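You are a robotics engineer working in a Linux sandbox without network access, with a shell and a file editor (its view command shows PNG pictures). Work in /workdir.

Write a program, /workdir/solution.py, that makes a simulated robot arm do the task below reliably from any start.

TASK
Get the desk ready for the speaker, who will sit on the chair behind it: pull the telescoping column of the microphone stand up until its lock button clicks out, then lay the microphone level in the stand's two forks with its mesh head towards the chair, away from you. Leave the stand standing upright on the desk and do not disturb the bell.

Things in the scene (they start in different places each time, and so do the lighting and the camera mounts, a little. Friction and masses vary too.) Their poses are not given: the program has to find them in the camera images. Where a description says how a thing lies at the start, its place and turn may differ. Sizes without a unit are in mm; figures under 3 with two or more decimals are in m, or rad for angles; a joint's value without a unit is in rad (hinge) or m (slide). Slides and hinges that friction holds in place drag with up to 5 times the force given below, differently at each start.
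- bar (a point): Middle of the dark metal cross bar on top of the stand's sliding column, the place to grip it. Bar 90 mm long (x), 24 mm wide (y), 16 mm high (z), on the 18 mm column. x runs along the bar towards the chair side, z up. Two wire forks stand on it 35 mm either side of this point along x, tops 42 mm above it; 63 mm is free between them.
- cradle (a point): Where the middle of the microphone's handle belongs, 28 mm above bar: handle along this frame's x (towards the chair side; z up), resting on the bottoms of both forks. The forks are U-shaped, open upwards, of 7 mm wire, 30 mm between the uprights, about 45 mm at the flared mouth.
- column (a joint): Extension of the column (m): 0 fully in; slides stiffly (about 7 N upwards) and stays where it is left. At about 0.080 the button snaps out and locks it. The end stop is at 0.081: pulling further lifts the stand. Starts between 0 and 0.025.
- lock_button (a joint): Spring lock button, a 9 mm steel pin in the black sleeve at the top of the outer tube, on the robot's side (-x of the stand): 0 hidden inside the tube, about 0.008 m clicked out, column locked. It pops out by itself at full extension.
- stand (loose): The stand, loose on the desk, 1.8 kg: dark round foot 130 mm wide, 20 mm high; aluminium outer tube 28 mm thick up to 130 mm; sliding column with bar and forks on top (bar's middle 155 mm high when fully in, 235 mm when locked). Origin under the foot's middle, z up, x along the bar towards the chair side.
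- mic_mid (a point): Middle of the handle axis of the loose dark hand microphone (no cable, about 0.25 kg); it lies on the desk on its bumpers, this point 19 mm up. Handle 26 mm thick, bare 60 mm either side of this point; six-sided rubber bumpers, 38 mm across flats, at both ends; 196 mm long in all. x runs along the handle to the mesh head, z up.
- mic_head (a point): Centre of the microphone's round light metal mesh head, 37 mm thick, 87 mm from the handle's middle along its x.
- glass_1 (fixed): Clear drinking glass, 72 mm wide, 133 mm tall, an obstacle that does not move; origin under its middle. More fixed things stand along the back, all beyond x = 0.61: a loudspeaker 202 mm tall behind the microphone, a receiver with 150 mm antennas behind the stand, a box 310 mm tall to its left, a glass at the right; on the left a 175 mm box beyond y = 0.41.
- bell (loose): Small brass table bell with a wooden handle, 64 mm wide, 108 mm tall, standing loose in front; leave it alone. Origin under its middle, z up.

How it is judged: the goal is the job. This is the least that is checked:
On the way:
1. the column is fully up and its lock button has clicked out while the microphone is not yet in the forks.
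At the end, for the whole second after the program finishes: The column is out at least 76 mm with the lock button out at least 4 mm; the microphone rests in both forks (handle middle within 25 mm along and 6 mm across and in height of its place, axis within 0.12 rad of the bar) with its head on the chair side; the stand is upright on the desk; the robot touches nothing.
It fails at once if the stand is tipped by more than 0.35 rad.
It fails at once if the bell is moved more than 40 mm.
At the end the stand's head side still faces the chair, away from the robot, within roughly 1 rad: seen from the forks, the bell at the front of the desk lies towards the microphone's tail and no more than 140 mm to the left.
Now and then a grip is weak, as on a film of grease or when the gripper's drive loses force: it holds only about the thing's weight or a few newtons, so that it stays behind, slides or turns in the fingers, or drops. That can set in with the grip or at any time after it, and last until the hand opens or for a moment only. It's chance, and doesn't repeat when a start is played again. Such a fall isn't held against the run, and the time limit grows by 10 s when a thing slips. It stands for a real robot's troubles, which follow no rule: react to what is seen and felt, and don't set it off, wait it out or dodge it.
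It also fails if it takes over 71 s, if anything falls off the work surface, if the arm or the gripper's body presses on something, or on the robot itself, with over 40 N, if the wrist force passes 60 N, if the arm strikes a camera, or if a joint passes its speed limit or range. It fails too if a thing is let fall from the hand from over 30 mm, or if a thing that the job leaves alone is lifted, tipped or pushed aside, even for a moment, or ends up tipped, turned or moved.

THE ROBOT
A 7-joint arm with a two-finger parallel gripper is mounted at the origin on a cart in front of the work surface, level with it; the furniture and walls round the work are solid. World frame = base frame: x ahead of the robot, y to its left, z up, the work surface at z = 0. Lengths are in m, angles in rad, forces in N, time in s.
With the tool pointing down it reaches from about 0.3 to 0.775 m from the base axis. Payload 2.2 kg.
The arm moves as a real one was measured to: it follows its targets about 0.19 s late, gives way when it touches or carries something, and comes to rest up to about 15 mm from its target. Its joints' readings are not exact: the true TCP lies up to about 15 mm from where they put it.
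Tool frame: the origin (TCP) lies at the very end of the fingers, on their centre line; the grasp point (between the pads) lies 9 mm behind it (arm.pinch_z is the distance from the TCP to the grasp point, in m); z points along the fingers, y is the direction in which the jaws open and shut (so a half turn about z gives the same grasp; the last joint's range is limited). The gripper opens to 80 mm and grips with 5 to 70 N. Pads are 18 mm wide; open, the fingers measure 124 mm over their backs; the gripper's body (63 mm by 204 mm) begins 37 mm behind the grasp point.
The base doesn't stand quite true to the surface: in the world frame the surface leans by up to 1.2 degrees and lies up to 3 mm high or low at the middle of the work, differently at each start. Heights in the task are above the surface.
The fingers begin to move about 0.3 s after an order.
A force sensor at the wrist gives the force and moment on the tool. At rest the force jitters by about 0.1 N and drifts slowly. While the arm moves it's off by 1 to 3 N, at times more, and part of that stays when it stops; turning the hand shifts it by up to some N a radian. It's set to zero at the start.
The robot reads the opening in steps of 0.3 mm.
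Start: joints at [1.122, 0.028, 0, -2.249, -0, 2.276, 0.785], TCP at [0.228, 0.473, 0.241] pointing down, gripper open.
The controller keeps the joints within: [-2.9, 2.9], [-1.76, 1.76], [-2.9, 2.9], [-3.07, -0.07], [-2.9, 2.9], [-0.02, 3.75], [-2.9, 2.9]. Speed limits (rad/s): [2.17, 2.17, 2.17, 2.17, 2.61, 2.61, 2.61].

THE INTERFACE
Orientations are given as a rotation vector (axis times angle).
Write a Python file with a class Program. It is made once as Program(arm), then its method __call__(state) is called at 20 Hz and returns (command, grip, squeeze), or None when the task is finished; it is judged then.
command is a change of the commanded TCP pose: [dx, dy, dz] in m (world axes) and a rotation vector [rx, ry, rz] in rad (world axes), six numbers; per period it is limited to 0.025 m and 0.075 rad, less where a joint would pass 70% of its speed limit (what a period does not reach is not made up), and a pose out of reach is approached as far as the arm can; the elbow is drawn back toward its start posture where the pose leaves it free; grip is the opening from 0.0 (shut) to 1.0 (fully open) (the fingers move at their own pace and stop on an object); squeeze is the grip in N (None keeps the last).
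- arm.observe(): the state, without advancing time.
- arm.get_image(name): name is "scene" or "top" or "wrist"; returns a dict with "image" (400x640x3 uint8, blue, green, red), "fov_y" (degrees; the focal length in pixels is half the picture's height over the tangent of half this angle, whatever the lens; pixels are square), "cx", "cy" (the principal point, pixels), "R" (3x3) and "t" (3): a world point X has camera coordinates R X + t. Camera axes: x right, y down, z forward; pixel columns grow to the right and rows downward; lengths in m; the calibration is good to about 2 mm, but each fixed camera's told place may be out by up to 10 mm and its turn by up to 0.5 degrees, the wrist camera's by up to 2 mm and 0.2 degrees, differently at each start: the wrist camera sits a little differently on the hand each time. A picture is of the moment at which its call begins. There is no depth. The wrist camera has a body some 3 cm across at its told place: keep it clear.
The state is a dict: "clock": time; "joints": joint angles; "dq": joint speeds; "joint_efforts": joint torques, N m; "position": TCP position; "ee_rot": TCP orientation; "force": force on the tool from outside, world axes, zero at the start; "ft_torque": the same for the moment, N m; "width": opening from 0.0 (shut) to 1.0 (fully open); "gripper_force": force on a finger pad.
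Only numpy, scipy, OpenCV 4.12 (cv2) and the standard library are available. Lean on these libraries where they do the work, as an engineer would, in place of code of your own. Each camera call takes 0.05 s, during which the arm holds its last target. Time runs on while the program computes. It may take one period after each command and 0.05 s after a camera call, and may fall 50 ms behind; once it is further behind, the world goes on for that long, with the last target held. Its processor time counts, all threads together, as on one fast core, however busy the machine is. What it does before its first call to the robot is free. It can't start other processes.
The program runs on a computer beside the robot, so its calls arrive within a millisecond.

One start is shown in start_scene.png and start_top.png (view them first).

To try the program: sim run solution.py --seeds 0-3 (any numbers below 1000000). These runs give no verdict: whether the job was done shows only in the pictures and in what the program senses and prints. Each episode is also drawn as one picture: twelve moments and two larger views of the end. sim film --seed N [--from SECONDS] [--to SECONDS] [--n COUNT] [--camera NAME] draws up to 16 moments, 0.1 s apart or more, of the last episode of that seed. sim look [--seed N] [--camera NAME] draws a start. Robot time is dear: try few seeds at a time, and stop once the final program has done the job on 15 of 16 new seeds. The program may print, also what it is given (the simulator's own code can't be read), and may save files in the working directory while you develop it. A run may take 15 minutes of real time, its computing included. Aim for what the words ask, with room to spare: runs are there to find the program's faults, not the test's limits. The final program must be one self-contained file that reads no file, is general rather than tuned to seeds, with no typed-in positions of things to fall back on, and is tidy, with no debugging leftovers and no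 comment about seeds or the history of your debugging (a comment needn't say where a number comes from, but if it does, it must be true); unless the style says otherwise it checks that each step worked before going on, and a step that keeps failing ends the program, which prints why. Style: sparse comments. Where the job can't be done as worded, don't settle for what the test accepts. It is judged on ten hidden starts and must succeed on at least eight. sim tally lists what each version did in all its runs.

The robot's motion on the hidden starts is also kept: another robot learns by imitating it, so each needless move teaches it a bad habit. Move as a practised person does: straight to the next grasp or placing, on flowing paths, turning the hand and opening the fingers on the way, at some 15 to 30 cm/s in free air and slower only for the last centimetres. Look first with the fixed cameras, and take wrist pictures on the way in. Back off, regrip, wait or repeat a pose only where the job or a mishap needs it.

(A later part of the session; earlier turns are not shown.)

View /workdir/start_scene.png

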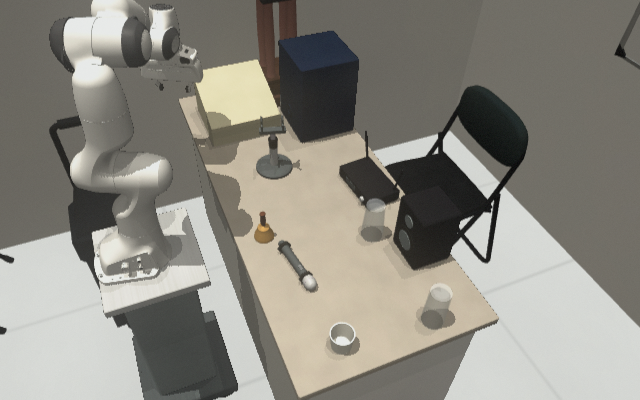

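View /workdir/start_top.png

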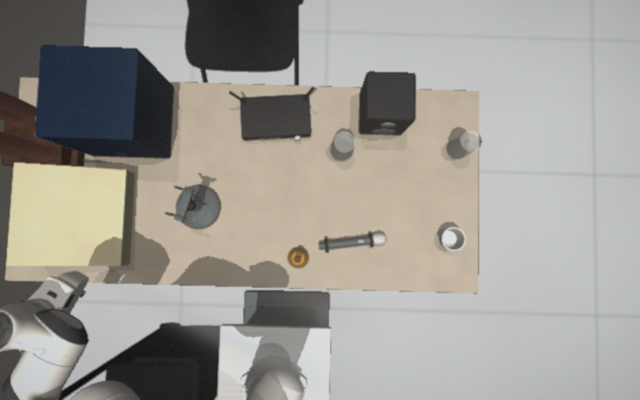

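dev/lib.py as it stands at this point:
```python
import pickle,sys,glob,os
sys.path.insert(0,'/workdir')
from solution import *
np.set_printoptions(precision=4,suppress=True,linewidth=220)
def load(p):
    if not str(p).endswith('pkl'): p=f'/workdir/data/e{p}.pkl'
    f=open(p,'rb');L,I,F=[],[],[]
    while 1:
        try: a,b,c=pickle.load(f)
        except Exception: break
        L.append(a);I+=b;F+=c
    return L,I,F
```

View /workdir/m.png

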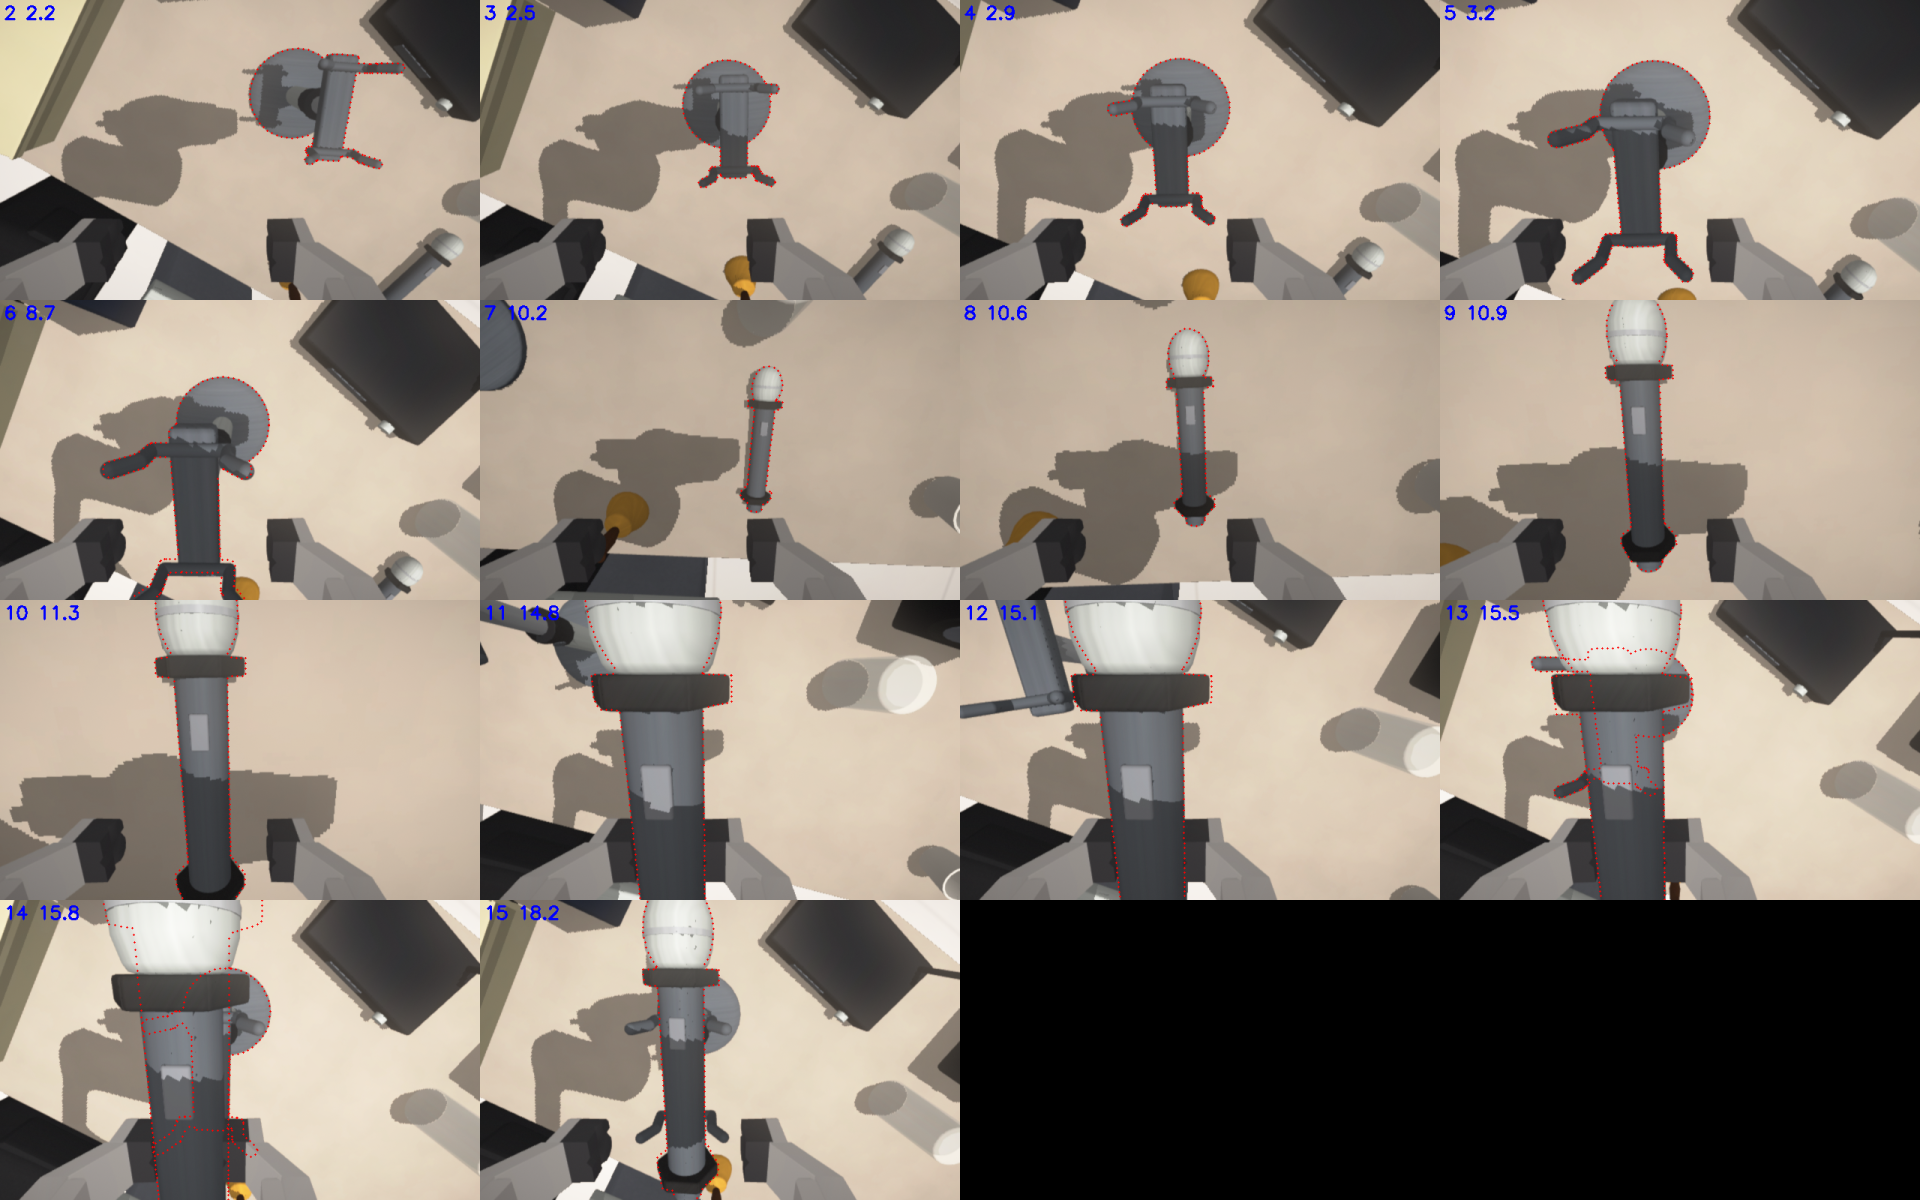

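```bash
cd /workdir; cat > dev/t5.py <<'E'
from lib import *
L,I,F=load(1)
z=lambda im,k:cv2.resize(np.clip(im*1.6,0,255).astype(np.uint8),None,fx=k,fy=k,interpolation=cv2.INTER_CUBIC)
cv2.imwrite('/workdir/m.png',np.vstack([np.hstack([z(I[11]['image'][:130,:180],5),z(I[7]['image'][:130,:180],5)]),np.hstack([z(I[2]['image'][50:200,320:500],5),z(I[11]['image'][:150,140:320],5)])]))
for l in L:
    if 7<l[0]['clock']<7.7 or 14.4<l[0]['clock']<15 or 12.5<l[0]['clock']<12.8: print(round(l[0]['clock'],2),l[1][:4],l[0]['force'],l[0]['ft_torque'])
E
python3 dev/t5.py
```

View /workdir/m.png

View /workdir/pics/film_21_1.png

```text
7.03 [0.5928 0.1541 0.22   0.5552] [ -0.5959  -0.364  -15.6031] [-0.3249 -0.2487 -0.012 ]
7.08 [0.5928 0.1541 0.2215 0.5555] [ -0.5572  -0.4121 -15.463 ] [-0.334  -0.2389 -0.0117]
7.12 [0.5928 0.1541 0.223  0.5558] [ -0.7407  -0.1964 -15.4025] [-0.3318 -0.2403 -0.0067]
7.17 [0.5929 0.1541 0.2244 0.5561] [ -0.8105  -0.2269 -15.9354] [-0.3355 -0.2299 -0.0072]
7.22 [0.5929 0.1542 0.2259 0.5563] [ -0.6454  -0.708  -15.9956] [-0.3312 -0.2347 -0.0004]
7.28 [0.593  0.1542 0.2274 0.5566] [ -0.549   -0.7946 -15.917 ] [-0.3456 -0.2356 -0.004 ]
7.33 [0.593  0.1542 0.2287 0.5568] [ -0.7798  -0.6273 -15.547 ] [-0.3444 -0.2319 -0.0078]
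7.38 [0.593  0.1542 0.23   0.5571] [ -0.8527  -0.446  -15.353 ] [-0.3459 -0.2261 -0.0087]
7.42 [0.5931 0.1543 0.2308 0.5572] [ -1.0508  -0.5645 -14.9473] [-0.3478 -0.1964 -0.014 ]
7.47 [0.593  0.1543 0.2308 0.5573] [ -1.3975   0.0628 -11.6622] [-0.2455 -0.0439 -0.0222]
7.53 [0.5927 0.1545 0.2305 0.5577] [-2.1438  0.5208 -5.9116] [-0.2196  0.0421 -0.0309]
7.58 [0.5924 0.155  0.2302 0.5584] [-2.6865  0.624  -0.6049] [-0.3396  0.1597 -0.0528]
7.62 [0.5926 0.1557 0.23   0.5588] [-3.5903  0.5699  2.7623] [-0.5032  0.4206 -0.0748]
7.67 [0.5927 0.1561 0.23   0.5587] [-3.9338 -0.1948  3.547 ] [-0.6292  0.5569 -0.0786]
12.53 [ 0.4566 -0.2091  0.0134 -0.0152] [-1.0159 -0.0329  0.3412] [-0.0021  0.0162 -0.004 ]
12.57 [ 0.4567 -0.2091  0.0133 -0.0155] [-0.994   0.1526  0.4452] [ 0.0033  0.0136 -0.001 ]
12.62 [ 0.4568 -0.2091  0.0132 -0.0154] [-0.9561  0.1911  0.2878] [ 0.0042  0.0241 -0.0013]
12.68 [ 0.4568 -0.2092  0.0131 -0.0146] [-0.8472  0.2899  0.5337] [ 0.0054  0.0228 -0.0142]
12.72 [ 0.4568 -0.2092  0.013  -0.0133] [-1.0932  0.0905  0.2755] [0.0016 0.0127 0.0009]
12.78 [ 0.4568 -0.2093  0.0129 -0.0118] [-1.0864  0.1878  0.2999] [0.0028 0.0167 0.003 ]
14.43 [ 0.5007 -0.1113  0.2566  0.1613] [-0.329   0.2291 -2.0045] [0.0049 0.0486 0.0026]
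14.47 [ 0.5046 -0.0986  0.2686  0.1796] [-1.3171  1.4792 -1.8697] [0.0003 0.0412 0.    ]
14.53 [ 0.5084 -0.0864  0.2796  0.1977] [-1.1389  0.8236 -1.2883] [-0.0024  0.0556  0.0067]
14.57 [ 0.512  -0.0745  0.2892  0.2157] [-1.2056  1.0712 -1.0219] [-0.006   0.0708 -0.0034]
14.62 [ 0.5156 -0.0627  0.2971  0.2334] [-0.4908  0.5931 -0.5072] [-0.0263  0.0682  0.0113]
14.68 [ 0.5192 -0.0511  0.3031  0.2511] [ 0.028   0.1627 -0.8764] [-0.018   0.0662 -0.0014]
14.72 [ 0.5225 -0.0395  0.3074  0.2688] [-0.7179 -0.1208 -1.112 ] [-0.0191  0.0451  0.0001]
14.78 [ 0.5254 -0.0279  0.3103  0.2865] [ 0.0798 -0.0614 -1.7499] [-0.029   0.0731  0.0012]
14.88 [ 0.5312 -0.0049  0.3126  0.3216] [-0.2069  0.5148 -0.8886] [0.0852 0.0681 0.0173]
14.93 [0.5339 0.0052 0.3125 0.3357] [-0.7251  0.4081 -1.8283] [0.0825 0.0845 0.0034]
14.97 [0.5365 0.0142 0.312  0.3498] [-0.8348 -0.6349 -1.9554] [-0.0594  0.1355 -0.0072]
```

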